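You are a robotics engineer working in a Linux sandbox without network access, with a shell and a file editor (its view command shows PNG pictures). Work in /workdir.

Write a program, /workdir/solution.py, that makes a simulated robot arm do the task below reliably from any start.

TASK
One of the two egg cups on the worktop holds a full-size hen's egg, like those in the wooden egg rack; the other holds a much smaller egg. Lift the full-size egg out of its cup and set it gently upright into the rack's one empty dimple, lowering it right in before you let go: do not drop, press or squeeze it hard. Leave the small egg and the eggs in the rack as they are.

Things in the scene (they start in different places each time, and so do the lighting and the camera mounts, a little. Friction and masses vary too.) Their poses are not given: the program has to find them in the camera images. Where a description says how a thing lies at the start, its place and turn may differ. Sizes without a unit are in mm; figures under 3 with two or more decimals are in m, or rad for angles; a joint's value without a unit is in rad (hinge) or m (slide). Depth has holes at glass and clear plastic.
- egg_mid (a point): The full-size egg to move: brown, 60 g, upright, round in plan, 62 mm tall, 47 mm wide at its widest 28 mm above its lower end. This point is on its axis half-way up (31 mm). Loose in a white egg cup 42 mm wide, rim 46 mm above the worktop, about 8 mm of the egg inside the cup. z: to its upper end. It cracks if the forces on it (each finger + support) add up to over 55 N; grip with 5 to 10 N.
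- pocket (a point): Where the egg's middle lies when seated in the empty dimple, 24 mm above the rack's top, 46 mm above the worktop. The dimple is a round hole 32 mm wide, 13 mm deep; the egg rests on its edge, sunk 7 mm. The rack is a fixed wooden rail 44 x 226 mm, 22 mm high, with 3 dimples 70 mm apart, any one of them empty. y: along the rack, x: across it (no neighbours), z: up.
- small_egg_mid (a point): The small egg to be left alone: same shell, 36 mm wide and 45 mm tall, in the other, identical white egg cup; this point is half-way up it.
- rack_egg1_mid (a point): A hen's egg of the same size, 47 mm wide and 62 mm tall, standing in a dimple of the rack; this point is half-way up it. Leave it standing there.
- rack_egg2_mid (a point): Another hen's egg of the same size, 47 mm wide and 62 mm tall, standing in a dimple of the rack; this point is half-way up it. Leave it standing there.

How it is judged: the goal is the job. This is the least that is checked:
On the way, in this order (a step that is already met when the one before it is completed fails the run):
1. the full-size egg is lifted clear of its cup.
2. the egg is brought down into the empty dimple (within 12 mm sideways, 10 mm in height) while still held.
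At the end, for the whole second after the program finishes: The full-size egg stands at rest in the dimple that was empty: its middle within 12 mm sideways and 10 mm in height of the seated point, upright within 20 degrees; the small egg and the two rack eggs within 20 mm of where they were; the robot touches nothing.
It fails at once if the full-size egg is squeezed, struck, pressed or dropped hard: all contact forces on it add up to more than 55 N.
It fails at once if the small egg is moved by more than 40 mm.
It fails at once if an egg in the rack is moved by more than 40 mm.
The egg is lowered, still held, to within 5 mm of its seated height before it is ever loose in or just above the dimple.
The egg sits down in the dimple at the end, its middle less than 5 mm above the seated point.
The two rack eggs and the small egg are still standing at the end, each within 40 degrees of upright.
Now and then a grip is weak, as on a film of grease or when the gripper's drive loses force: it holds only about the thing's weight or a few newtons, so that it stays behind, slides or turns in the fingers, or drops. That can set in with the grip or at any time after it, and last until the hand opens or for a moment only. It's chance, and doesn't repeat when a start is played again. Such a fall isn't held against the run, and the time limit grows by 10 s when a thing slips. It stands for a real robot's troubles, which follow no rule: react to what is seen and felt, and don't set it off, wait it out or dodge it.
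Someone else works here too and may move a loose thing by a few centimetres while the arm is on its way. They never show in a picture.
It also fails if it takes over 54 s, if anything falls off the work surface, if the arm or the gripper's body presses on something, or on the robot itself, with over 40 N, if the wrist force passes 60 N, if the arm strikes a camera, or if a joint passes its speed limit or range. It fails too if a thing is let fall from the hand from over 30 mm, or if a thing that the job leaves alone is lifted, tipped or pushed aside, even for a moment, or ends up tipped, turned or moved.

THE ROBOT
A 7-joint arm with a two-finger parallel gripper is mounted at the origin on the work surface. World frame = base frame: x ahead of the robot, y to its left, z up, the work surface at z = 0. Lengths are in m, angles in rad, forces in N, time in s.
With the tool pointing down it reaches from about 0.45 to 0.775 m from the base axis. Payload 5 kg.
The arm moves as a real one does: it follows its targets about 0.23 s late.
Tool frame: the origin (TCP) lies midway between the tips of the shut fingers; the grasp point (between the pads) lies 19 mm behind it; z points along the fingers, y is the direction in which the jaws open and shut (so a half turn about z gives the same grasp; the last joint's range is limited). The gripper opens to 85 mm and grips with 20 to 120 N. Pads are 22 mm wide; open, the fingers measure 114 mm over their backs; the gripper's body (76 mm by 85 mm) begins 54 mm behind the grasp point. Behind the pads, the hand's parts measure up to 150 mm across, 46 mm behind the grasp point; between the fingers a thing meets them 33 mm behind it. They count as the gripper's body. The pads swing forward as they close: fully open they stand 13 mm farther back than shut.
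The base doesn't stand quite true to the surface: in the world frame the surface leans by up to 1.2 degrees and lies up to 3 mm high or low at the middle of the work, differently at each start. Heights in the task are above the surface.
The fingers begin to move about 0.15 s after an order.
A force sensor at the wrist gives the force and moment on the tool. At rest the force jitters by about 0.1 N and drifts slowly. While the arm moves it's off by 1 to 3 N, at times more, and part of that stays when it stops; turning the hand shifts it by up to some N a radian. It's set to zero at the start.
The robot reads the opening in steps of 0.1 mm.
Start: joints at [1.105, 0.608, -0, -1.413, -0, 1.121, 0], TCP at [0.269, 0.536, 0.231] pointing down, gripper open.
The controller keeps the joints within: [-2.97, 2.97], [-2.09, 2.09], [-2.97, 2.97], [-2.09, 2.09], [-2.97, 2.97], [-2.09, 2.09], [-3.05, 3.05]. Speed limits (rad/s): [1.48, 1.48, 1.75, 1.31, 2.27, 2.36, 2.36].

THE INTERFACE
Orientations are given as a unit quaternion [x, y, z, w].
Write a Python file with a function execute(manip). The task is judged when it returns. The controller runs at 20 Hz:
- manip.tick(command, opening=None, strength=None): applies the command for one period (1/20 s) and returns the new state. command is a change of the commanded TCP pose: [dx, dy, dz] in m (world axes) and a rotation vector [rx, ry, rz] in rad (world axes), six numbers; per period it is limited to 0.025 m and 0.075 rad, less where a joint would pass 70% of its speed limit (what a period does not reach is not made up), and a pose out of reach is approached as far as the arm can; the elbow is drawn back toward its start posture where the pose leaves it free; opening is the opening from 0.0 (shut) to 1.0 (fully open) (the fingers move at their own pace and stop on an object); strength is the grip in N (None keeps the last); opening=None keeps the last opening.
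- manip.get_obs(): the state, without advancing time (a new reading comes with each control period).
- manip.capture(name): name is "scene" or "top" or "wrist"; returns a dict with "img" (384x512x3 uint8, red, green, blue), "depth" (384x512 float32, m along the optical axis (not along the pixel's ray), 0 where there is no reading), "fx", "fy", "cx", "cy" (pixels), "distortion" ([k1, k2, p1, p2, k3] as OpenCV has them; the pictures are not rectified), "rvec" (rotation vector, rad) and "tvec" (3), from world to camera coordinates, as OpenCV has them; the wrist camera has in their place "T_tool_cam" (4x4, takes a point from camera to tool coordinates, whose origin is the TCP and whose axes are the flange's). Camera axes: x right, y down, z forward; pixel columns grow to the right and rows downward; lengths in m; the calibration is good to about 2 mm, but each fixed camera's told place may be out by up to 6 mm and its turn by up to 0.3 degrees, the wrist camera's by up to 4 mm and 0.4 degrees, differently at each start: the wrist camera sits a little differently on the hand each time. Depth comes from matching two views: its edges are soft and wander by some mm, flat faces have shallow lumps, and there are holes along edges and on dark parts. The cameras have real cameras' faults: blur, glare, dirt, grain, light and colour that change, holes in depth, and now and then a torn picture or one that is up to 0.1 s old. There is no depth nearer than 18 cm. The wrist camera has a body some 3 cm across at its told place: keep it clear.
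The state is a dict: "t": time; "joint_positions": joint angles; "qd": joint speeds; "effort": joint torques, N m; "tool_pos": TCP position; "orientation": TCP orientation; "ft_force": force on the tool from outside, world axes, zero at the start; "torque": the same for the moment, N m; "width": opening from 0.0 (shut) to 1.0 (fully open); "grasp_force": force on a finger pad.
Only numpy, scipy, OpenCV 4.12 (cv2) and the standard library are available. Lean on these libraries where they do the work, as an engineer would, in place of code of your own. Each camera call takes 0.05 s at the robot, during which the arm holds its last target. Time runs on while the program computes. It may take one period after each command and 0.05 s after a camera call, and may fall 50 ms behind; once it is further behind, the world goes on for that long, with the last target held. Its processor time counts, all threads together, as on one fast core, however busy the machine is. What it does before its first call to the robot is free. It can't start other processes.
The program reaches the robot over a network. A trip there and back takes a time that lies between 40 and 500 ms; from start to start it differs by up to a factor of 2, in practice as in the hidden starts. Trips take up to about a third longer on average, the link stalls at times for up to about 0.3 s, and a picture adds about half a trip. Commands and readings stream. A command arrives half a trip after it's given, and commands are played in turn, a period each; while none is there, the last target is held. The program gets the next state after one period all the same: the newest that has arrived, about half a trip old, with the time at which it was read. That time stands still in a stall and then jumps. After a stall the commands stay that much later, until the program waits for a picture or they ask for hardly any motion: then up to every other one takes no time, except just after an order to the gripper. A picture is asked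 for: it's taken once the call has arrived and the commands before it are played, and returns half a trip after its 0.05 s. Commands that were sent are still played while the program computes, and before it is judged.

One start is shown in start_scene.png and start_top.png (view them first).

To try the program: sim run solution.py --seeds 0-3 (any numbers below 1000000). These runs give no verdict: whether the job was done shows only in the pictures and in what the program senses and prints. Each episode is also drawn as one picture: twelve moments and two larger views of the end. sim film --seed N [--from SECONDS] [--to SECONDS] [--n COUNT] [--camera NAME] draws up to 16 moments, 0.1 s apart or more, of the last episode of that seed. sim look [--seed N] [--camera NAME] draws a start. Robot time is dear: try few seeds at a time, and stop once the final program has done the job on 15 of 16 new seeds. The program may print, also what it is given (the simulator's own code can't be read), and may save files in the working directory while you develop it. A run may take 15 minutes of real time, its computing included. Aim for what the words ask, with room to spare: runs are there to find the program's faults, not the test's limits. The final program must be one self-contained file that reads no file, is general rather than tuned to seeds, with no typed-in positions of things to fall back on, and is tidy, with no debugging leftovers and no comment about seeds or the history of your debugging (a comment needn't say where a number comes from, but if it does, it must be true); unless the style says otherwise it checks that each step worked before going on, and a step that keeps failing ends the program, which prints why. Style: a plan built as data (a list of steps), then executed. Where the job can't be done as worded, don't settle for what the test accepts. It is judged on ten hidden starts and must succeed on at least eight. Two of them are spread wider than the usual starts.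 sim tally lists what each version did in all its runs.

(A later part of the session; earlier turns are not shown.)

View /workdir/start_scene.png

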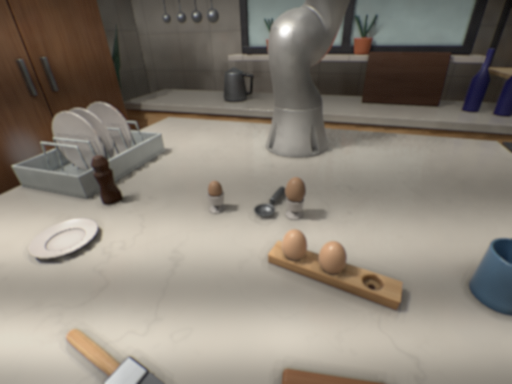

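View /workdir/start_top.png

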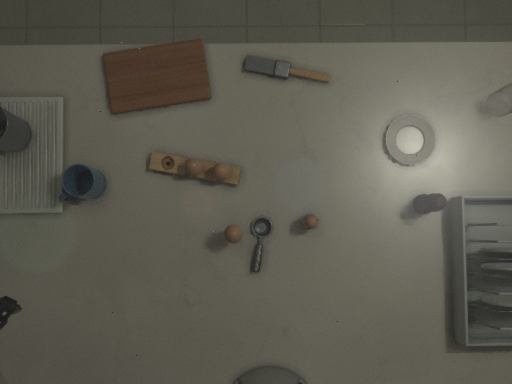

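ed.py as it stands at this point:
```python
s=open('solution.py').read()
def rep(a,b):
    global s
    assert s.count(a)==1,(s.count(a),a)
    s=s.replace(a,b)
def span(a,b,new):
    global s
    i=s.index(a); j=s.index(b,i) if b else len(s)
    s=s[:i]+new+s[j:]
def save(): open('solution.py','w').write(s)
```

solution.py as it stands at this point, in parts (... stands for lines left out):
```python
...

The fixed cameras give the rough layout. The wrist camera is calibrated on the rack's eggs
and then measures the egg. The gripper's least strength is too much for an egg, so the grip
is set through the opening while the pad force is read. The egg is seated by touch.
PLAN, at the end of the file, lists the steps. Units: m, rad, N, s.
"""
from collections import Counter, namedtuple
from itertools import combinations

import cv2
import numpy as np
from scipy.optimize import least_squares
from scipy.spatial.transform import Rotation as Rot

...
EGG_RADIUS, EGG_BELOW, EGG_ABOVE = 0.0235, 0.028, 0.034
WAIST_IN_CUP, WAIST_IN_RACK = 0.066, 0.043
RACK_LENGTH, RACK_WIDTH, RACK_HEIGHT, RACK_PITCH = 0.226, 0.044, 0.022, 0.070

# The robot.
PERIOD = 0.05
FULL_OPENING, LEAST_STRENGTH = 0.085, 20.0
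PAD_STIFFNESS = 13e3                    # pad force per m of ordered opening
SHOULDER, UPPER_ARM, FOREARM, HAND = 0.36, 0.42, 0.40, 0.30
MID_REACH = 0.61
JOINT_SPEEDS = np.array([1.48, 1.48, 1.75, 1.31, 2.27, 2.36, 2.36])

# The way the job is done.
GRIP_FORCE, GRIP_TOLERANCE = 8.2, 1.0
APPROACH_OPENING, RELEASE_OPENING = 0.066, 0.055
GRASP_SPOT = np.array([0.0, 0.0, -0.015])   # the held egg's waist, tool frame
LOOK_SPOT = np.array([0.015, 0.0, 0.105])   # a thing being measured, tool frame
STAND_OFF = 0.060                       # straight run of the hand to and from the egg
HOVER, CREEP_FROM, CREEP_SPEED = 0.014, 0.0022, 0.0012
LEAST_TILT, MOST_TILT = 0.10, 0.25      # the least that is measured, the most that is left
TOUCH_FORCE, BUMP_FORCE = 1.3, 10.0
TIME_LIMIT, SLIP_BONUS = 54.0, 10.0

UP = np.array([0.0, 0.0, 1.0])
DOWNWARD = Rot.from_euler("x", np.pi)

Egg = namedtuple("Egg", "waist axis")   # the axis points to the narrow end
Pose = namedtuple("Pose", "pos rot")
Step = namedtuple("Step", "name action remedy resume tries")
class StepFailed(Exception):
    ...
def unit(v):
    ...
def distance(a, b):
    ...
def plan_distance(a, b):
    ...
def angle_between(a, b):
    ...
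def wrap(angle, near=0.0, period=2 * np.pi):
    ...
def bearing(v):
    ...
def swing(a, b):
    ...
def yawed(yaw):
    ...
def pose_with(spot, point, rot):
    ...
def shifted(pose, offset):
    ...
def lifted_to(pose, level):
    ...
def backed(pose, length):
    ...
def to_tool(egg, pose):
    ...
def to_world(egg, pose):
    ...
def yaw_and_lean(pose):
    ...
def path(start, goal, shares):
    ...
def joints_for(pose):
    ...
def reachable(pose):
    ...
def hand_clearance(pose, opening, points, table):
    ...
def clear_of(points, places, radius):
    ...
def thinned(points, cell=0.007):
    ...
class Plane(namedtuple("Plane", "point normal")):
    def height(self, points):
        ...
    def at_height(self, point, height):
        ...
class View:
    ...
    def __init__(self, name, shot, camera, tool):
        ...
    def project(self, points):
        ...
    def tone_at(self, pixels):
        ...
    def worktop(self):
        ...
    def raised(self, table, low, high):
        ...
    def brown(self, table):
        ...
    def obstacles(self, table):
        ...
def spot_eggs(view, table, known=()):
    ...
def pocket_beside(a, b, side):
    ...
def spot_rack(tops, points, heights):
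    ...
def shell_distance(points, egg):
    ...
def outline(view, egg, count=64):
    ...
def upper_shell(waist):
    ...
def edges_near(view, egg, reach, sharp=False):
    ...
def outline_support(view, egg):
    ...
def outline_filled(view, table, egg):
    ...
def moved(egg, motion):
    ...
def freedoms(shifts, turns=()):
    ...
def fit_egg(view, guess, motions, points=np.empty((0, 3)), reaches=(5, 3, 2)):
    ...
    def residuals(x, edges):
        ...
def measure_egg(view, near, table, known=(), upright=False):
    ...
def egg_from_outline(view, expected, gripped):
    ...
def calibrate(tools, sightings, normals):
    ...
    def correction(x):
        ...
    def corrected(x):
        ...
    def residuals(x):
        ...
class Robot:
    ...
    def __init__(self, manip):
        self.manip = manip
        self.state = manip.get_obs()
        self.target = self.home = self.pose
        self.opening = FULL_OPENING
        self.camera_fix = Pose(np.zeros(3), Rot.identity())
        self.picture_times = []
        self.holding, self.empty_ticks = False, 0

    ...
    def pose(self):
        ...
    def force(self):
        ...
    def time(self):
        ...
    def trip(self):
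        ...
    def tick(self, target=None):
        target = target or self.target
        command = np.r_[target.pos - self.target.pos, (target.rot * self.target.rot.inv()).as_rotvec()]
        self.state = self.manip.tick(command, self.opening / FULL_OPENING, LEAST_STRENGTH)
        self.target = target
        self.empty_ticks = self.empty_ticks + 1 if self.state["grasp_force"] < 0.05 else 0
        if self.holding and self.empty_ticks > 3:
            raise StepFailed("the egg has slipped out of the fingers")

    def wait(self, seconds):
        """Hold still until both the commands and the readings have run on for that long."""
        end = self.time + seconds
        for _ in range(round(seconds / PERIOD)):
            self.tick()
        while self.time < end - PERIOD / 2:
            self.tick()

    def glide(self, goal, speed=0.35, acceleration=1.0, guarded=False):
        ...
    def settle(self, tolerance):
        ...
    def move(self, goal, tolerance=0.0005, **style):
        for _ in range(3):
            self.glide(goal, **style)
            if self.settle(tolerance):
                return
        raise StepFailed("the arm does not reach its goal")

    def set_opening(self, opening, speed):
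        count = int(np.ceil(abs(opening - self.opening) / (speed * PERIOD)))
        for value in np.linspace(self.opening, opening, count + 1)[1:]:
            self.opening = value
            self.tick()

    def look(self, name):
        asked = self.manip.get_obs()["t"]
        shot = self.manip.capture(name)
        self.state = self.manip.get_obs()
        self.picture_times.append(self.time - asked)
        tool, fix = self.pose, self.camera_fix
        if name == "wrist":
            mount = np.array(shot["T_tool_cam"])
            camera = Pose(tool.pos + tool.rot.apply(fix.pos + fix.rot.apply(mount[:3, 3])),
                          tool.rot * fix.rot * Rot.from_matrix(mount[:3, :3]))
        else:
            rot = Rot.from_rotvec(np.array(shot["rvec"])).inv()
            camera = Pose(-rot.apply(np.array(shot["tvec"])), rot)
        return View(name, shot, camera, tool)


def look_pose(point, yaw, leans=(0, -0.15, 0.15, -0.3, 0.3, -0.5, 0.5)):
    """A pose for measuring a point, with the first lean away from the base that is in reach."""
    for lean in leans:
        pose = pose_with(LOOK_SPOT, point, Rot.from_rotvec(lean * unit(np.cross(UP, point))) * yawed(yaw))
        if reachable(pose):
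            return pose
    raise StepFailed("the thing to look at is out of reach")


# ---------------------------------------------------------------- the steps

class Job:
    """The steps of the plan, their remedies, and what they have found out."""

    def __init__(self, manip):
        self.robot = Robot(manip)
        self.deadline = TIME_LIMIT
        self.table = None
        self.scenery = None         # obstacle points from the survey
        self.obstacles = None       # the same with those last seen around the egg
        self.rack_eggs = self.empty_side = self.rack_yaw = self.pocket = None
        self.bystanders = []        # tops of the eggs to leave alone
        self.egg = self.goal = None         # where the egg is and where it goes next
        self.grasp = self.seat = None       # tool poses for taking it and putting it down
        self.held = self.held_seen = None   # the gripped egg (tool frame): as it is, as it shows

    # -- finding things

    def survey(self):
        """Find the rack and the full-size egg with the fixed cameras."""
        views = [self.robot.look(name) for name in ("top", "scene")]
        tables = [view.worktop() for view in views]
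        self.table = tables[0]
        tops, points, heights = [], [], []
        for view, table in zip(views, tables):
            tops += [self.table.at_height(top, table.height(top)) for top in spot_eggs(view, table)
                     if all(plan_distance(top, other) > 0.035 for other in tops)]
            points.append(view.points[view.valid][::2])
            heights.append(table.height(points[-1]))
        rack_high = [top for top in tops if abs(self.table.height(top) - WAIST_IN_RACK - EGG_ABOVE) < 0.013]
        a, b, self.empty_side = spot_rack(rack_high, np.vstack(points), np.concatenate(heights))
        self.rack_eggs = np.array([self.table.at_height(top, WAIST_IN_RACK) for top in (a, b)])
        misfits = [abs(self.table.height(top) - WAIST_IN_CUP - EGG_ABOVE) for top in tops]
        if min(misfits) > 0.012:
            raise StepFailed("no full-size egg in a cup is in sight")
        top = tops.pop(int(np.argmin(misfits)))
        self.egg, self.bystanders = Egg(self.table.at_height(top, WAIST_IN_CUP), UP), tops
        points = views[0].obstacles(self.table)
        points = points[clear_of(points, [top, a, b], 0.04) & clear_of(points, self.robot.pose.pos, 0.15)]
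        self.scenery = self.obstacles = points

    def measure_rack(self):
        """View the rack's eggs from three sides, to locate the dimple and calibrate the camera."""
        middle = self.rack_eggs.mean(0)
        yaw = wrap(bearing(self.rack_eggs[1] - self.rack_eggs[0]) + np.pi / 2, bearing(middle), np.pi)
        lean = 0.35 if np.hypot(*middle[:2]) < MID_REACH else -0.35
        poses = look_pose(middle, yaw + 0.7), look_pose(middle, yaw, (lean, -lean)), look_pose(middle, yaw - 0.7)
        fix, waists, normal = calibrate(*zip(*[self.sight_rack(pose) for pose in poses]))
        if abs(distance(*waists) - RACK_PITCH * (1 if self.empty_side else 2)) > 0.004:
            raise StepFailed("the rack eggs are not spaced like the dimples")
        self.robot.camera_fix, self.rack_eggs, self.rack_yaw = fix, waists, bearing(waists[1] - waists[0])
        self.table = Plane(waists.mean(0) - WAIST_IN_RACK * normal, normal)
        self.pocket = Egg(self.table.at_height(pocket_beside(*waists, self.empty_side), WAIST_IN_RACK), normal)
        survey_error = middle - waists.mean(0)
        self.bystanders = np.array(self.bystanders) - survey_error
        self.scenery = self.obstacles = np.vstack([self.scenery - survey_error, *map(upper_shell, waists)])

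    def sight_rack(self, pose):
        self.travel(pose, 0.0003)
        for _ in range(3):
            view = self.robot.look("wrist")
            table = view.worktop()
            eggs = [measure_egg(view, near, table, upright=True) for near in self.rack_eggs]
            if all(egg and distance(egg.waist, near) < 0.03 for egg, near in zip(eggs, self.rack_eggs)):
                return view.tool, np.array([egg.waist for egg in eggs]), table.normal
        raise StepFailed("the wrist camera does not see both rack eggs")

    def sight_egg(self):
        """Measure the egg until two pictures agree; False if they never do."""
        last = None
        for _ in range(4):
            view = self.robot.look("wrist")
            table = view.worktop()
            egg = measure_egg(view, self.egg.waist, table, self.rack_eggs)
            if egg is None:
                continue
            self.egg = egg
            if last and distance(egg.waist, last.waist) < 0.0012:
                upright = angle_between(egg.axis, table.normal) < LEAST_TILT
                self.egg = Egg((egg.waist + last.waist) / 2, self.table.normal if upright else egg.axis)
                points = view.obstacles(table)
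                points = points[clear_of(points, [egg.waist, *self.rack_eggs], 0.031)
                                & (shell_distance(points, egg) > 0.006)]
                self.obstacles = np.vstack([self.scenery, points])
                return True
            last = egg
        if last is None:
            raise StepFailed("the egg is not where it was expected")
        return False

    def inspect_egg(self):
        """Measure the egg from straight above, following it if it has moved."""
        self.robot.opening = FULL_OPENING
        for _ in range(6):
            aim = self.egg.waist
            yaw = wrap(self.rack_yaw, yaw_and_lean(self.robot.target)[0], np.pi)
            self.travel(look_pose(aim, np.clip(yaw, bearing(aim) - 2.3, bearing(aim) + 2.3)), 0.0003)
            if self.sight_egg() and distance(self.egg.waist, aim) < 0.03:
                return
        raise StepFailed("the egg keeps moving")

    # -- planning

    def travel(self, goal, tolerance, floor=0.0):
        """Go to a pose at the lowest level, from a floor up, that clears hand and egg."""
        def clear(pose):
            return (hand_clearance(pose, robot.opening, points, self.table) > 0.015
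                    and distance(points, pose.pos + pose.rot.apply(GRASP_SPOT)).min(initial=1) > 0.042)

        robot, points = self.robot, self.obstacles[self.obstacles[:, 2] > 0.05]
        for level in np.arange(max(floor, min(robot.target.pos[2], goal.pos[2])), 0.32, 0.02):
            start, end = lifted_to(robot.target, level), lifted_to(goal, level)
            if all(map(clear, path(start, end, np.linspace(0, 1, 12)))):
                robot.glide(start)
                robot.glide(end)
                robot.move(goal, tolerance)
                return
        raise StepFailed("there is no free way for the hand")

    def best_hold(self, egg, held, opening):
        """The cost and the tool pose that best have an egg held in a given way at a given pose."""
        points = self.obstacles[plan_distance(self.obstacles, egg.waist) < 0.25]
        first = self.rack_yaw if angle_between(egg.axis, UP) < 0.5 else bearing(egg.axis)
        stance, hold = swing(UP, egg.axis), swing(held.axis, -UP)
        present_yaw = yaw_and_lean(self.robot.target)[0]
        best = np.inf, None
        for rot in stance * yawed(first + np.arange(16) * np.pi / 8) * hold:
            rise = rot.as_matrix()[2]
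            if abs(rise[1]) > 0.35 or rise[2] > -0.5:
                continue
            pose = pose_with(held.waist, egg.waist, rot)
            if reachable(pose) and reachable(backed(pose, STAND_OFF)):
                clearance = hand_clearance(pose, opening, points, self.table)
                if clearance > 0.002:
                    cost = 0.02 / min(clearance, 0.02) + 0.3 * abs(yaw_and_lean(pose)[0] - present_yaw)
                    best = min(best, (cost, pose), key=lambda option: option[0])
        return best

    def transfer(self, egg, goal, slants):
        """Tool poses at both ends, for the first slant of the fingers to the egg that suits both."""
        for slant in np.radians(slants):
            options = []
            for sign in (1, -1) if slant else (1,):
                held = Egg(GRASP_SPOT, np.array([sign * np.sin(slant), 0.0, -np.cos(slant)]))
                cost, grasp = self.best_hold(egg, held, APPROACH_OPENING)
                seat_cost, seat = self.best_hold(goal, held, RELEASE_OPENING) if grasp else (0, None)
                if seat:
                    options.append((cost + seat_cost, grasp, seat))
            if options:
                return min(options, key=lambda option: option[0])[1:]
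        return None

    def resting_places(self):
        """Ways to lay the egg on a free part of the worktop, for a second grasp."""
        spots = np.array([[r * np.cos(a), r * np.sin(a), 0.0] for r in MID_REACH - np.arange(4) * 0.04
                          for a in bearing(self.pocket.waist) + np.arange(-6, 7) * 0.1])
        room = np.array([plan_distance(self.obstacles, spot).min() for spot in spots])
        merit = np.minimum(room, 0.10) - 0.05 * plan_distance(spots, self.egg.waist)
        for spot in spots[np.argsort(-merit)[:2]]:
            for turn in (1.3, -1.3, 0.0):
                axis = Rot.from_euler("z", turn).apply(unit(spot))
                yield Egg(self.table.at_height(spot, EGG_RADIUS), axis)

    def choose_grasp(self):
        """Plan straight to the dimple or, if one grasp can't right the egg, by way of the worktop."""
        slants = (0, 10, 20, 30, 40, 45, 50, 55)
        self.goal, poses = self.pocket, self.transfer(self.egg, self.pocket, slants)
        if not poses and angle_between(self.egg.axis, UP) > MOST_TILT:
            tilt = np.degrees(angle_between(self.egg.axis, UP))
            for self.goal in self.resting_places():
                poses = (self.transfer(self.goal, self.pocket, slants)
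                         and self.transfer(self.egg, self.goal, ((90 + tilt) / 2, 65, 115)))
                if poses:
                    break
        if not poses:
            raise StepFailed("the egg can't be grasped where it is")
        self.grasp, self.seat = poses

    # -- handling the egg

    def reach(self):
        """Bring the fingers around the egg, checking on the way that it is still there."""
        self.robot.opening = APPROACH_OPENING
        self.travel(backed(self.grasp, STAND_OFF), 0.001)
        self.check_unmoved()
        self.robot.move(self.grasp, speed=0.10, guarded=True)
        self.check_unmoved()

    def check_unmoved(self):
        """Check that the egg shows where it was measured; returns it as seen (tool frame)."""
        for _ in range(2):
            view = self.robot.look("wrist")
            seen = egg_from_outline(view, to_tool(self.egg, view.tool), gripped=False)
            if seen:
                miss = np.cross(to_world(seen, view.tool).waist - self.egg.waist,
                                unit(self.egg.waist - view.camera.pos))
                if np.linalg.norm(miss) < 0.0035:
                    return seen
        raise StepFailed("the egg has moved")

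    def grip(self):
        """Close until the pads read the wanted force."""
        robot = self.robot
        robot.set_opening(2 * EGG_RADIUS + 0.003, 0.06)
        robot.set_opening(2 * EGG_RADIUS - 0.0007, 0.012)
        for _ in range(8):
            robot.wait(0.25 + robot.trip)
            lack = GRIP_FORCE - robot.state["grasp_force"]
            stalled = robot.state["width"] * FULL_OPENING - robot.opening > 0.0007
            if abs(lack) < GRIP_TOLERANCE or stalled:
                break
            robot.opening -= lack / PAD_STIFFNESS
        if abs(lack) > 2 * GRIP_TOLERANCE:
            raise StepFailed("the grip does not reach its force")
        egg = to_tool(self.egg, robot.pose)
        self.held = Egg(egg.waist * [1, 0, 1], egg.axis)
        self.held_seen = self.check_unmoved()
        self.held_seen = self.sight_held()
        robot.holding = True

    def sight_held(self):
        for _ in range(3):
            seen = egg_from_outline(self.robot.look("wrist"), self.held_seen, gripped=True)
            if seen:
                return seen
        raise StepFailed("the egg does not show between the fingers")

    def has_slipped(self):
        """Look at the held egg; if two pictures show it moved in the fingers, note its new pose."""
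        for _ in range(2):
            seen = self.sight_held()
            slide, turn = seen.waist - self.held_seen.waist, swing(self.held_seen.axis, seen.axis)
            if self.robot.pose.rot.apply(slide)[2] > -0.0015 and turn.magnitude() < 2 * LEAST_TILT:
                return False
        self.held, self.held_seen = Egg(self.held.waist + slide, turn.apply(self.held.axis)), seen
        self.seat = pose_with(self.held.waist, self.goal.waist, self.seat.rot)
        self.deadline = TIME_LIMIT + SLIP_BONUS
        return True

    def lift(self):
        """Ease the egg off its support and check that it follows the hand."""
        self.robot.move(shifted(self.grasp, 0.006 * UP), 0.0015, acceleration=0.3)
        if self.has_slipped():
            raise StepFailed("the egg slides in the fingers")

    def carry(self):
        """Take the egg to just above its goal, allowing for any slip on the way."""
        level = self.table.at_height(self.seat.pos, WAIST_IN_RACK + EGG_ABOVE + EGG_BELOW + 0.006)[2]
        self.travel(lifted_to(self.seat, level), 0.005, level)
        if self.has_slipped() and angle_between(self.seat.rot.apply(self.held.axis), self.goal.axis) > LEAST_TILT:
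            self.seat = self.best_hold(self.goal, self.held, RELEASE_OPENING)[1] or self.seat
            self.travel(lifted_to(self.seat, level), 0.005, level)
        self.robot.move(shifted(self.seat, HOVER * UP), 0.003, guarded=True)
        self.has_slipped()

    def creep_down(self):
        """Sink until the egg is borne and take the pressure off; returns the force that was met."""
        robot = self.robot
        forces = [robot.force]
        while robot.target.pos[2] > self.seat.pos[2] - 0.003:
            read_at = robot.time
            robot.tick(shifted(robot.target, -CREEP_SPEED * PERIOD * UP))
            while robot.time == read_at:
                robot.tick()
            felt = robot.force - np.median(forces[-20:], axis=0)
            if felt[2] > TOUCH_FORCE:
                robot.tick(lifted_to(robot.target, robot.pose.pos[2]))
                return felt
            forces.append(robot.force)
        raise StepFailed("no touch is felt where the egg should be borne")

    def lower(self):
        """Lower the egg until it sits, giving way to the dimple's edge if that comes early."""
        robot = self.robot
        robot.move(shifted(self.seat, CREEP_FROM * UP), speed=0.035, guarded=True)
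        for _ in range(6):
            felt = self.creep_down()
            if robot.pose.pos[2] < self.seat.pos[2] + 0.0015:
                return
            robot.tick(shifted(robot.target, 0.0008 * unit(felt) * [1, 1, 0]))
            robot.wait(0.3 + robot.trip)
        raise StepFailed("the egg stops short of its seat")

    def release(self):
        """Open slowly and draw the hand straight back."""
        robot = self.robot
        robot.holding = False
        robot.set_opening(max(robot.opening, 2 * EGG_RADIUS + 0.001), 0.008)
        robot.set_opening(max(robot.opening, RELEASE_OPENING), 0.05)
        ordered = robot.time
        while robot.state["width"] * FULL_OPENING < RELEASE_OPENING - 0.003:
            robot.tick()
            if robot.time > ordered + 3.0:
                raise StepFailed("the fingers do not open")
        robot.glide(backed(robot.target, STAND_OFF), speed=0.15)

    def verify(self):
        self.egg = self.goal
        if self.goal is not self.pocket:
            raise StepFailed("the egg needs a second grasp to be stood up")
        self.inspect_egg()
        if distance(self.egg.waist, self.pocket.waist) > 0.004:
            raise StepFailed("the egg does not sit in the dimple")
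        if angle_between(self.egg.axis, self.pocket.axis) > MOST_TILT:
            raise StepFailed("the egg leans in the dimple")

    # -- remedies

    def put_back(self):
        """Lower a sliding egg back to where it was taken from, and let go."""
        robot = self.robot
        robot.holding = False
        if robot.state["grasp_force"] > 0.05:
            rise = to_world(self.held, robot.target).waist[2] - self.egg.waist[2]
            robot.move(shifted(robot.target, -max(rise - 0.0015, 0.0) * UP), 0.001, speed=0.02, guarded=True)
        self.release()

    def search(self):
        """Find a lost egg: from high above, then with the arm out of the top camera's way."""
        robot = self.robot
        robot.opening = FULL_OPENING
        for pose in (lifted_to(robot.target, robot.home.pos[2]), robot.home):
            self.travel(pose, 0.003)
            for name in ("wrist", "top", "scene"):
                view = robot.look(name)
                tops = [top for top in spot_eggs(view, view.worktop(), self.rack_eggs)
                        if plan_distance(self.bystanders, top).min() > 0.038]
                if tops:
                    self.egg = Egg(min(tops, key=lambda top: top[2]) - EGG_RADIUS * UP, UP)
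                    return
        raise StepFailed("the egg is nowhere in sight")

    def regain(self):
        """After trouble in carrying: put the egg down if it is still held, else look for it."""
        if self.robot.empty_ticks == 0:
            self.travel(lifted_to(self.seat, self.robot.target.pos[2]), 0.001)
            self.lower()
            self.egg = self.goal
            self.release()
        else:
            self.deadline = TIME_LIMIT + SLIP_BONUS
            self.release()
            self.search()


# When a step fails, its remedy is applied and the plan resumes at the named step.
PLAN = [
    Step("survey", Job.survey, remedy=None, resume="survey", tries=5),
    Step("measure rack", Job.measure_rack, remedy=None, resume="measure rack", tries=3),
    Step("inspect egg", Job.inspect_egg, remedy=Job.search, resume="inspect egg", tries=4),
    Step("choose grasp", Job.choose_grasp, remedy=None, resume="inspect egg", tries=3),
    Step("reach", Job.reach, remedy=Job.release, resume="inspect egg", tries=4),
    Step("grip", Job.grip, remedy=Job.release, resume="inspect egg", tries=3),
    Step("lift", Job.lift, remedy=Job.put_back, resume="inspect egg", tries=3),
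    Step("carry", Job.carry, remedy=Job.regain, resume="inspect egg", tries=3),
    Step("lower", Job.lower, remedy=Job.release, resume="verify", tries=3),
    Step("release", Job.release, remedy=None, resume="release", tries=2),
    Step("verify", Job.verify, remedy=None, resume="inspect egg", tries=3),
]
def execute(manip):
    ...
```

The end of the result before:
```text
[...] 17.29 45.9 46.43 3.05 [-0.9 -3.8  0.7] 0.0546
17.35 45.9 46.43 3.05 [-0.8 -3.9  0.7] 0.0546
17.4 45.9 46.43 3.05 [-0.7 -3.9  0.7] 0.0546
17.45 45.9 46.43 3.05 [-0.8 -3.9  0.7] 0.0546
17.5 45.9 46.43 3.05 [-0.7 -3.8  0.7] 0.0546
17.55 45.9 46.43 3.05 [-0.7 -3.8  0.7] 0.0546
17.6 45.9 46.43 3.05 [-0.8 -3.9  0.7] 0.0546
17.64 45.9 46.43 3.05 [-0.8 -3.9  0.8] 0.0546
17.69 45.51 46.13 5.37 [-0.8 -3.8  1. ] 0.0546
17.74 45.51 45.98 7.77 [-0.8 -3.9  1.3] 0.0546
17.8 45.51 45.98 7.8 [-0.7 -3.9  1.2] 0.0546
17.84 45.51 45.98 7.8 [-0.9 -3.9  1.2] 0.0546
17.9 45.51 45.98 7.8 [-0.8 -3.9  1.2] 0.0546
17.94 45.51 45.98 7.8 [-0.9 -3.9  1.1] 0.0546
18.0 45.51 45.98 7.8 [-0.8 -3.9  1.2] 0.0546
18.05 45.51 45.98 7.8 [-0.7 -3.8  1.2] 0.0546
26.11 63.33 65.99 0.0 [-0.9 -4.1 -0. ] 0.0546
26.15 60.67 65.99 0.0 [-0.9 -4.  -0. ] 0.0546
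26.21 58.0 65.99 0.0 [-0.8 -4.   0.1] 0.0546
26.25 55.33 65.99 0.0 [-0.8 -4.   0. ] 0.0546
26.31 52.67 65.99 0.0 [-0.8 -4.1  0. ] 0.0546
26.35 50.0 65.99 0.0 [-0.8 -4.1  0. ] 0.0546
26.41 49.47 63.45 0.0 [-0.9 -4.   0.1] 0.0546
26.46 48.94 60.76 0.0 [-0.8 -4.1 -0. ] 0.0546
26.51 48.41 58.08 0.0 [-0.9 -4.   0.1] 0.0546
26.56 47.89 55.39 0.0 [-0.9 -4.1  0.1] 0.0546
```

```bash
cd /workdir; cat > e5.py <<'EOF'
from ed import *
rep("TOUCH_FORCE, BUMP_FORCE = 1.3, 10.0","TOUCH_FORCE, BUMP_FORCE, GRIP_CHANGE = 1.3, 6.0, 3.0")
rep("GRIP_FORCE, GRIP_TOLERANCE = 8.2, 1.0","GRIP_FORCE, GRIP_TOLERANCE = 8.0, 1.2")
rep("PAD_STIFFNESS = 13e3                    # pad force per m of ordered opening","PAD_SLACK, PAD_STIFFNESS = 0.0005, 13e3     # closing before the pads bear; then force per m")
rep("0.014, 0.0022, 0.0012","0.018, 0.0022, 0.0014")
span("    def wait(","    def set_opening(",'''    def catch_up(self):
        """Hold still until all orders have taken effect; a picture comes only after they are played."""
        for _ in range(6):
            self.tick()
        return self.look("wrist")

    def sweep(self, goal, speed=0.4, acceleration=1.2):
        """The targets, a period apart, of a smooth straight move."""
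        start = self.target
        (yaw0, lean0), (yaw1, lean1) = yaw_and_lean(start), yaw_and_lean(goal)
        length, turn = distance(start.pos, goal.pos), np.hypot(yaw1 - yaw0, distance(lean0, lean1))
        if length < 1e-5 and turn < 1e-4:
            return []
        joints = np.unwrap([joints_for(p) for p in path(start, goal, np.linspace(0, 1, 9))], axis=0)
        joint_time = min(8 * (abs(np.diff(joints, axis=0)) / JOINT_SPEEDS).max() / 0.65, 3.0)
        duration = max(1.5 * max(length / speed, turn / 1.4, joint_time),
                       np.sqrt(6 * length / acceleration), np.sqrt(6 * turn / 5.0), 3 * PERIOD)
        u = np.linspace(0, 1, int(np.ceil(duration / PERIOD)) + 1)[1:]
        return path(start, goal, 3 * u ** 2 - 2 * u ** 3)

    def glide(self, goal, **style):
        """Send a move without waiting for the arm."""
        for pose in self.sweep(goal, **style):
            self.tick(pose)

    def is_at(self, goal, tolerance):
        return (distance(self.pose.pos, goal.pos) < tolerance
                and (self.pose.rot * goal.rot.inv()).magnitude() < 4 * tolerance)

    def settling(self, tolerance):
        """Yields the target until the arm is there or has come to rest short of it."""
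        moving = self.time
        while not self.is_at(self.target, tolerance) and self.time - moving < 1.0:
            yield self.target
            if abs(self.state["qd"]).max() > 0.02:
                moving = self.time

    def move(self, goal, tolerance, **style):
        """Move through free space, making up for what the controller's limits cut off."""
        for _ in range(3):
            for pose in chain(self.sweep(goal, **style), self.settling(tolerance)):
                self.tick(pose)
            if self.is_at(goal, tolerance):
                return
            self.target = self.pose
        raise StepFailed("the arm does not reach its goal")

    def approach(self, goal, tolerance, speed):
        """Move toward things; recoil at once if the wrist or the pads feel a change."""
        start, force, grip = self.target, self.force, self.grip
        for pose in chain(self.sweep(goal, speed), self.settling(tolerance)):
            self.tick(pose)
            if distance(self.force, force) > BUMP_FORCE or abs(self.grip - grip) > GRIP_CHANGE:
                back = start.pos - goal.pos + 0.001 * UP
                refuge = Pose(self.pose.pos + 0.006 * unit(back), self.target.rot)
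                count = int(distance(refuge.pos, self.target.pos) / 0.012) + 1
                for step in path(self.target, refuge, np.linspace(0, 1, count + 1)[1:]):
                    self.tick(step)
                self.catch_up()
                raise StepFailed("the hand felt a knock or a slip")
        if not self.is_at(goal, tolerance):
            self.target = self.pose
            raise StepFailed("the arm stops short")

''')
rep("import combinations","import chain, combinations")
rep("        self.picture_times = []\n","")
span('''    @property
    def trip''',"    def tick(",'''    @property
    def grip(self):
        return self.state["grasp_force"]

''')
rep('''        asked = self.manip.get_obs()["t"]\n''','')
rep('''        self.picture_times.append(self.time - asked)\n''','')
rep('self.empty_ticks + 1 if self.state["grasp_force"] < 0.05','self.empty_ticks + 1 if self.grip < 0.05')
rep("self.travel(pose, 0.0003)","self.travel(pose, 0.0005)")
rep("bearing(aim) + 2.3)), 0.0003)","bearing(aim) + 2.3)), 0.0005)")
rep("self.robot.move(self.grasp, speed=0.10, guarded=True)","self.robot.approach(self.grasp, 0.001, speed=0.10)")
span("    def grip(self):\n        \"\"\"Close","        egg = to_tool(self.egg, robot.pose)",'''    def grip(self):
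        """Close until the pads read the wanted force."""
        robot = self.robot
        robot.set_opening(2 * EGG_RADIUS + 0.003, 0.06)
        robot.set_opening(2 * EGG_RADIUS - PAD_SLACK, 0.012)
        lack = GRIP_FORCE
        for _ in range(4):
            robot.set_opening(robot.opening - lack / PAD_STIFFNESS, 0.008)
            robot.catch_up()
            lack = GRIP_FORCE - robot.grip
            if abs(lack) < GRIP_TOLERANCE:
                break
        else:
            raise StepFailed("the grip does not reach its force")
''')
rep('''            self.tick()
        return self.look("wrist")''','''            self.tick()
        self.manip.capture("wrist")
        self.state = self.manip.get_obs()''')
span("    def carry(","    def creep_down(",'''    def carry(self):
        """Take the egg above its goal; on a long way, over the heads of the other eggs."""
        level = self.seat.pos[2] + HOVER
        if plan_distance(self.egg.waist, self.goal.waist) > 0.02 and self.goal is self.pocket:
            level = self.seat.pos[2] + EGG_ABOVE + EGG_BELOW + 0.015
        self.travel(lifted_to(self.seat, level), 0.005, level)

    def aim(self):
        """Check how the egg sits in the fingers, and turn the hand to make up for a turn."""
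        if self.has_slipped() and angle_between(self.seat.rot.apply(self.held.axis), self.goal.axis) > MOST_TILT:
            self.seat = self.best_hold(self.goal, self.held, RELEASE_OPENING)[1] or self.seat
            self.carry()

    def lower(self):
        """Bring the egg to just above its seat, with a last look for slip on the way."""
        self.robot.approach(shifted(self.seat, HOVER * UP), 0.004, speed=0.15)
        self.has_slipped()
        self.robot.approach(shifted(self.seat, CREEP_FROM * UP), 0.0007, speed=0.035)

''')
span('''    def lower(self):
        """Lower the egg until it sits''',"        for _ in range(6):\n            felt",'''    def set_down(self):
        """Lower the egg until it sits, giving way to the dimple's edge if that comes early."""
        robot = self.robot
''')
rep("robot.wait(0.3 + robot.trip)","robot.catch_up()")
span('''        if robot.state["grasp_force"] > 0.05:''',"        self.release()\n\n    def search",'''        if robot.empty_ticks == 0:
            rise = to_world(self.held, robot.target).waist[2] - self.egg.waist[2]
            robot.move(shifted(robot.target, -max(rise - 0.002, 0.0) * UP), 0.001, speed=0.02)
''')
span("    def regain(","# When a step fails",'''    def regain(self):
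        """After trouble in carrying: put the egg down if it is still held, else look for it."""
        robot = self.robot
        robot.holding = False
        if robot.empty_ticks == 0:
            self.travel(lifted_to(self.seat, robot.target.pos[2]), 0.001)
            robot.approach(shifted(self.seat, HOVER * UP), 0.001, speed=0.10)
            self.creep_down()
            self.egg = self.goal
            self.release()
        else:
            self.deadline = TIME_LIMIT + SLIP_BONUS
            robot.opening = RELEASE_OPENING
            robot.glide(lifted_to(robot.target, robot.home.pos[2]))
            self.search()


''')
rep('''    Step("lower", Job.lower, remedy=Job.release, resume="verify", tries=3),
''','''    Step("aim", Job.aim, remedy=Job.regain, resume="inspect egg", tries=3),
    Step("lower", Job.lower, remedy=None, resume="aim", tries=5),
    Step("set down", Job.set_down, remedy=Job.release, resume="verify", tries=3),
''')
rep('''    def sight_held(self):
        for _ in range(3):
            seen = egg_from_outline(self.robot.look("wrist"), self.held_seen, gripped=True)
            if seen:
                return seen
        raise StepFailed("the egg does not show between the fingers")''','''    def sight_held(self):
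        for _ in range(3):
            seen = egg_from_outline(self.robot.look("wrist"), self.held_seen, gripped=True)
            if seen and not self.robot.empty:
                return seen
        raise StepFailed("the egg is not between the fingers")''')
rep("    def tick(",'''    @property
    def empty(self):
        return self.grip < 0.05

    def tick(''')
rep("+ 1 if self.grip < 0.05 else","+ 1 if self.empty else")
import ed; ed.s=ed.s.replace("if robot.empty_ticks == 0:","if not robot.empty:")
save()
EOF
python3 e5.py
sed -i "s/step,at=.*/step,at={16686:('lower',24),56650:('carry',34),31586:('lower',3),19432:('carry',7)}.get(int(abs(r.shots[0][2]['tvec'][0])*1e6))/" fault.py
cat solution.py hook.py fault.py > devf.py; sim run devf.py --seeds 9-12 | grep -vE "hand \(|survey|cal "
```

```text
seed 9: stopped at 38.29 s: the program stopped with an error, or used up its computing time (38.29 s, 0.73 s of it while the program computed)
  peaks (forces smoothed over 0.04 s; joint_speed as a share of its limit): {'wrist_N': 4.96, 'joint_speed': 0.52}
  printed:
    Traceback (most recent call last):
      File "/workdir/devf.py", line 1017, in execute
        print(name,'t',r.job.robot.time,'trip',round(r.job.robot.trip,3))
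                                                     ^^^^^^^^^^^^^^^^
    AttributeError: 'Robot' object has no attribute 'trip'. Did you mean: 'grip'?
      [  8.4] measure rack       grip 0.0..0.0 end 0.0  dF 2.7
          egg (array([0.5403, 0.1213, 0.0648]), array([0.0146, 0.0069, 0.9999]), 0.0663, 1.0)
          egg (array([0.5403, 0.1213, 0.0646]), array([0.0144, 0.0068, 0.9999]), 0.066, 1.0)
      [ 10.8] inspect egg        grip 0.0..0.0 end 0.0  dF 2.5
      [ 10.8] choose grasp       grip 0.0..0.0 end 0.0  dF 0.0
      [ 13.9] reach              grip 0.0..0.0 end 0.0  dF 1.8
      [ 15.6] grip               grip 0.0..8.1 end 8.1  dF 1.4
      [ 16.5] lift               grip 8.1..8.1 end 8.1  dF 2.2
      [ 18.5] carry              grip 8.1..8.1 end 8.1  dF 1.5
      [ 18.8] aim                grip 8.1..8.1 end 8.1  dF 0.0
      [ 21.2] lower              grip 0.0..8.1 end 0.0  dF 5.8
    'lower' failed: the hand felt a knock or a slip.
      [ 21.8] aim                grip 0.0..0.0 end 0.0  dF 0.0
    'aim' failed: the egg is not between the fingers.
          egg (array([ 0.6867, -0.0043,  0.0401]), array([0.0138, 0.0065, 0.9999]), 0.0424, 1.0)
          egg (array([ 0.6868, -0.0043,  0.0402]), array([0.0138, 0.0068, 0.9999]), 0.0425, 1.0)
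      [ 25.5] inspect egg        grip 0.0..0.0 end 0.0  dF 1.4
      [ 25.5] choose grasp       grip 0.0..0.0 end 0.0  dF 0.0
      [ 28.8] reach              grip 0.0..0.0 end 0.0  dF 1.3
      [ 30.5] grip               grip 0.0..8.1 end 8.1  dF 3.5
      [ 31.4] lift               grip 8.1..8.1 end 8.1  dF 4.2
      [ 31.9] carry              grip 8.1..8.1 end 8.1  dF 0.8
      [ 32.1] aim                grip 8.1..8.1 end 8.1  dF 0.0
      [ 33.4] lower              grip 8.1..8.1 end 8.1  dF 0.8
      [ 34.9] set down           grip 8.1..8.1 end 8.1  dF 2.3
      [ 36.2] release            grip 0.0..8.2 end 0.0  dF 2.6
          egg (array([ 0.6858, -0.0037,  0.0402]), array([0.014 , 0.0068, 0.9999]), 0.0424, 1.0)
          egg (array([ 0.6859, -0.0038,  0.0402]), array([0.014 , 0.0065, 0.9999]), 0.0424, 1.0)
      [ 38.2] verify             grip 0.0..0.0 end 0.0  dF 2.1
    Done: the egg stands in the dimple.
seed 10: stopped at 41.33 s: the program stopped with an error, or used up its computing time (41.33 s, 0.57 s of it while the program computed)
  peaks (forces smoothed over 0.04 s; joint_speed as a share of its limit): {'wrist_N': 2.56, 'joint_speed': 0.56}
  printed:
    Traceback (most recent call last):
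      File "/workdir/devf.py", line 1017, in execute
        print(name,'t',r.job.robot.time,'trip',round(r.job.robot.trip,3))
                                                     ^^^^^^^^^^^^^^^^
    AttributeError: 'Robot' object has no attribute 'trip'. Did you mean: 'grip'?
      [  8.1] measure rack       grip 0.0..0.0 end 0.0  dF 2.4
          egg (array([ 0.5363, -0.1824,  0.0658]), array([ 0.013 , -0.0088,  0.9999]), 0.0662, 1.0)
          egg (array([ 0.5363, -0.1823,  0.0658]), array([ 0.013 , -0.0089,  0.9999]), 0.0662, 1.0)
      [ 10.3] inspect egg        grip 0.0..0.0 end 0.0  dF 2.1
      [ 10.3] choose grasp       grip 0.0..0.0 end 0.0  dF 0.0
      [ 13.5] reach              grip 0.0..0.0 end 0.0  dF 1.7
      [ 15.2] grip               grip 0.0..8.1 end 8.1  dF 1.7
      [ 16.0] lift               grip 8.1..8.1 end 8.1  dF 2.5
      [ 18.0] carry              grip 0.0..8.1 end 0.0  dF 2.8
          hand None
          hand None
          hand None
      [ 18.6] aim                grip 0.0..0.0 end 0.0  dF 0.0
    'aim' failed: the egg is not between the fingers.
          egg (array([ 0.7103, -0.0323,  0.0219]), array([0.9424, 0.0619, 0.3287]), 0.0233, 1.0)
          egg (array([ 0.7102, -0.0324,  0.022 ]), array([0.9352, 0.0607, 0.3489]), 0.0232, 1.0)
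      [ 22.1] inspect egg        grip 0.0..0.0 end 0.0  dF 2.0
      [ 22.1] choose grasp       grip 0.0..0.0 end 0.0  dF 0.0
      [ 26.6] reach              grip 0.0..0.0 end 0.0  dF 2.4
      [ 28.3] grip               grip 0.0..8.2 end 8.2  dF 1.4
      [ 29.2] lift               grip 8.2..8.2 end 8.2  dF 2.5
      [ 32.7] carry              grip 8.2..8.2 end 8.2  dF 2.2
      [ 33.0] aim                grip 8.2..8.2 end 8.2  dF 0.0
      [ 35.3] lower              grip 8.2..8.2 end 8.2  dF 1.4
      [ 37.3] set down           grip 8.2..8.2 end 8.2  dF 2.9
      [ 38.6] release            grip 0.0..8.2 end 0.0  dF 3.3
          egg (array([0.6396, 0.0203, 0.0422]), array([-0.0035, -0.1954,  0.9807]), 0.0422, 1.0)
          egg (array([0.6395, 0.0201, 0.0422]), array([ 0.0023, -0.1825,  0.9832]), 0.0422, 1.0)
      [ 41.3] verify             grip 0.0..0.0 end 0.0  dF 1.8
    Done: the egg stands in the dimple.
seed 11: stopped at 54.00 s: out of time (54.0 s, 0.7 s of it while the program computed)
  peaks (forces smoothed over 0.04 s; joint_speed as a share of its limit): {'wrist_N': 4.2, 'joint_speed': 0.56}
  printed:
      [  7.3] measure rack       grip 0.0..0.0 end 0.0  dF 2.5
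          egg (array([0.3635, 0.2225, 0.0606]), array([-0.005 ,  0.0061,  1.    ]), 0.0659, 1.0)
          egg (array([0.3637, 0.2224, 0.0607]), array([-0.0051,  0.006 ,  1.    ]), 0.066, 1.0)
      [  9.8] inspect egg        grip 0.0..0.0 end 0.0  dF 1.8
      [  9.8] choose grasp       grip 0.0..0.0 end 0.0  dF 0.0
      [ 12.8] reach              grip 0.0..0.0 end 0.0  dF 1.2
      [ 14.5] grip               grip 0.0..8.1 end 8.1  dF 1.6
      [ 15.3] lift               grip 8.1..8.1 end 8.1  dF 2.5
      [ 17.4] carry              grip 8.1..8.1 end 8.1  dF 2.6
      [ 17.6] aim                grip 8.1..8.1 end 8.1  dF 0.0
      [ 18.2] lower              grip 0.0..8.1 end 0.0  dF 2.0
    'lower' failed: the egg has slipped out of the fingers.
          hand None
          hand None
          hand None
      [ 18.9] aim                grip 0.0..0.0 end 0.0  dF 0.0
    'aim' failed: the egg is not between the fingers.
          egg (array([ 0.4216, -0.0627,  0.0199]), array([-0.6086, -0.6884,  0.3947]), 0.0229, 1.0)
          egg (array([ 0.4217, -0.0627,  0.0198]), array([-0.6119, -0.686 ,  0.3937]), 0.0228, 1.0)
      [ 22.5] inspect egg        grip 0.0..0.0 end 0.0  dF 1.9
      [ 22.5] choose grasp       grip 0.0..0.0 end 0.0  dF 0.0
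      [ 27.8] reach              grip 0.0..0.0 end 0.0  dF 2.6
      [ 29.4] grip               grip 0.0..8.2 end 8.2  dF 3.1
      [ 30.2] lift               grip 8.2..8.2 end 8.2  dF 3.8
      [ 35.3] carry              grip 8.2..8.2 end 8.2  dF 3.2
      [ 35.5] aim                grip 8.2..8.2 end 8.2  dF 0.0
      [ 36.8] lower              grip 8.2..8.2 end 8.2  dF 0.7
      [ 39.2] set down           grip 8.2..8.3 end 8.3  dF 3.0
      [ 40.6] release            grip 0.0..8.4 end 0.0  dF 4.6
      [ 40.6] verify             grip 0.0..0.0 end 0.0  dF 0.0
    'verify' failed: the egg needs a second grasp to be stood up.
          egg (array([ 0.5143, -0.24  ,  0.0224]), array([0.5982, 0.7242, 0.3431]), 0.0232, 1.0)
          egg (array([ 0.5142, -0.2401,  0.0223]), array([0.5834, 0.7345, 0.3466]), 0.0232, 1.0)
      [ 42.8] inspect egg        grip 0.0..0.0 end 0.0  dF 1.8
      [ 42.8] choose grasp       grip 0.0..0.0 end 0.0  dF 0.0
      [ 47.2] reach              grip 0.0..0.0 end 0.0  dF 3.3
      [ 48.8] grip               grip 0.0..8.0 end 8.0  dF 0.8
      [ 49.7] lift               grip 8.0..8.0 end 8.0  dF 2.0
      [ 52.5] carry              grip 8.0..8.0 end 8.0  dF 3.0
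      [ 52.7] aim                grip 8.0..8.0 end 8.0  dF 0.0
      [ 53.9] lower              grip 8.0..8.0 end 8.0  dF 1.1
seed 12: stopped at 35.08 s: the program stopped with an error, or used up its computing time (35.08 s, 0.64 s of it while the program computed)
  peaks (forces smoothed over 0.04 s; joint_speed as a share of its limit): {'wrist_N': 2.1, 'joint_speed': 0.51}
  printed:
    Traceback (most recent call last):
      File "/workdir/devf.py", line 1017, in execute
        print(name,'t',r.job.robot.time,'trip',round(r.job.robot.trip,3))
                                                     ^^^^^^^^^^^^^^^^
    AttributeError: 'Robot' object has no attribute 'trip'. Did you mean: 'grip'?
      [  7.4] measure rack       grip 0.0..0.0 end 0.0  dF 2.5
          egg (array([0.5799, 0.107 , 0.0677]), array([-0.013 ,  0.0082,  0.9999]), 0.0664, 1.0)
          egg (array([0.58  , 0.107 , 0.0678]), array([-0.0131,  0.0081,  0.9999]), 0.0664, 1.0)
      [  9.6] inspect egg        grip 0.0..0.0 end 0.0  dF 1.7
      [  9.6] choose grasp       grip 0.0..0.0 end 0.0  dF 0.0
      [ 12.5] reach              grip 0.0..0.0 end 0.0  dF 1.5
      [ 14.1] grip               grip 0.0..8.0 end 8.0  dF 1.3
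      [ 14.9] lift               grip 8.0..8.0 end 8.0  dF 2.3
      [ 15.6] carry              grip 0.0..8.0 end 0.0  dF 1.8
    'carry' failed: the egg has slipped out of the fingers.
          egg (array([0.5781, 0.1076, 0.0668]), array([-0.4391,  0.093 ,  0.8936]), 0.0655, 1.0)
          egg (array([0.5781, 0.1076, 0.0668]), array([-0.4245,  0.0888,  0.9011]), 0.0654, 1.0)
      [ 18.7] inspect egg        grip 0.0..0.0 end 0.0  dF 1.4
      [ 18.7] choose grasp       grip 0.0..0.0 end 0.0  dF 0.0
      [ 23.3] reach              grip 0.0..0.0 end 0.0  dF 1.4
      [ 24.8] grip               grip 0.0..8.2 end 8.2  dF 1.1
      [ 25.6] lift               grip 8.0..8.2 end 8.0  dF 2.4
      [ 28.2] carry              grip 8.0..8.0 end 8.0  dF 1.4
      [ 28.4] aim                grip 8.0..8.0 end 8.0  dF 0.0
      [ 30.6] lower              grip 8.0..8.0 end 8.0  dF 1.3
      [ 31.6] set down           grip 8.0..8.1 end 8.1  dF 2.3
      [ 32.9] release            grip 0.0..8.1 end 0.0  dF 3.1
          egg (array([0.6665, 0.0411, 0.0461]), array([-0.0132,  0.0079,  0.9999]), 0.0427, 1.0)
          egg (array([0.6666, 0.041 , 0.0458]), array([-0.0133,  0.0081,  0.9999]), 0.0424, 1.0)
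      [ 35.0] verify             grip 0.0..0.0 end 0.0  dF 2.5
    Done: the egg stands in the dimple.
seed 9 drawn, picture: /workdir/pics/film_28_9.png
seed 10 drawn, picture: /workdir/pics/film_28_10.png
seed 11 drawn, picture: /workdir/pics/film_28_11.png
seed 12 drawn, picture: /workdir/pics/film_28_12.png
4 run
```

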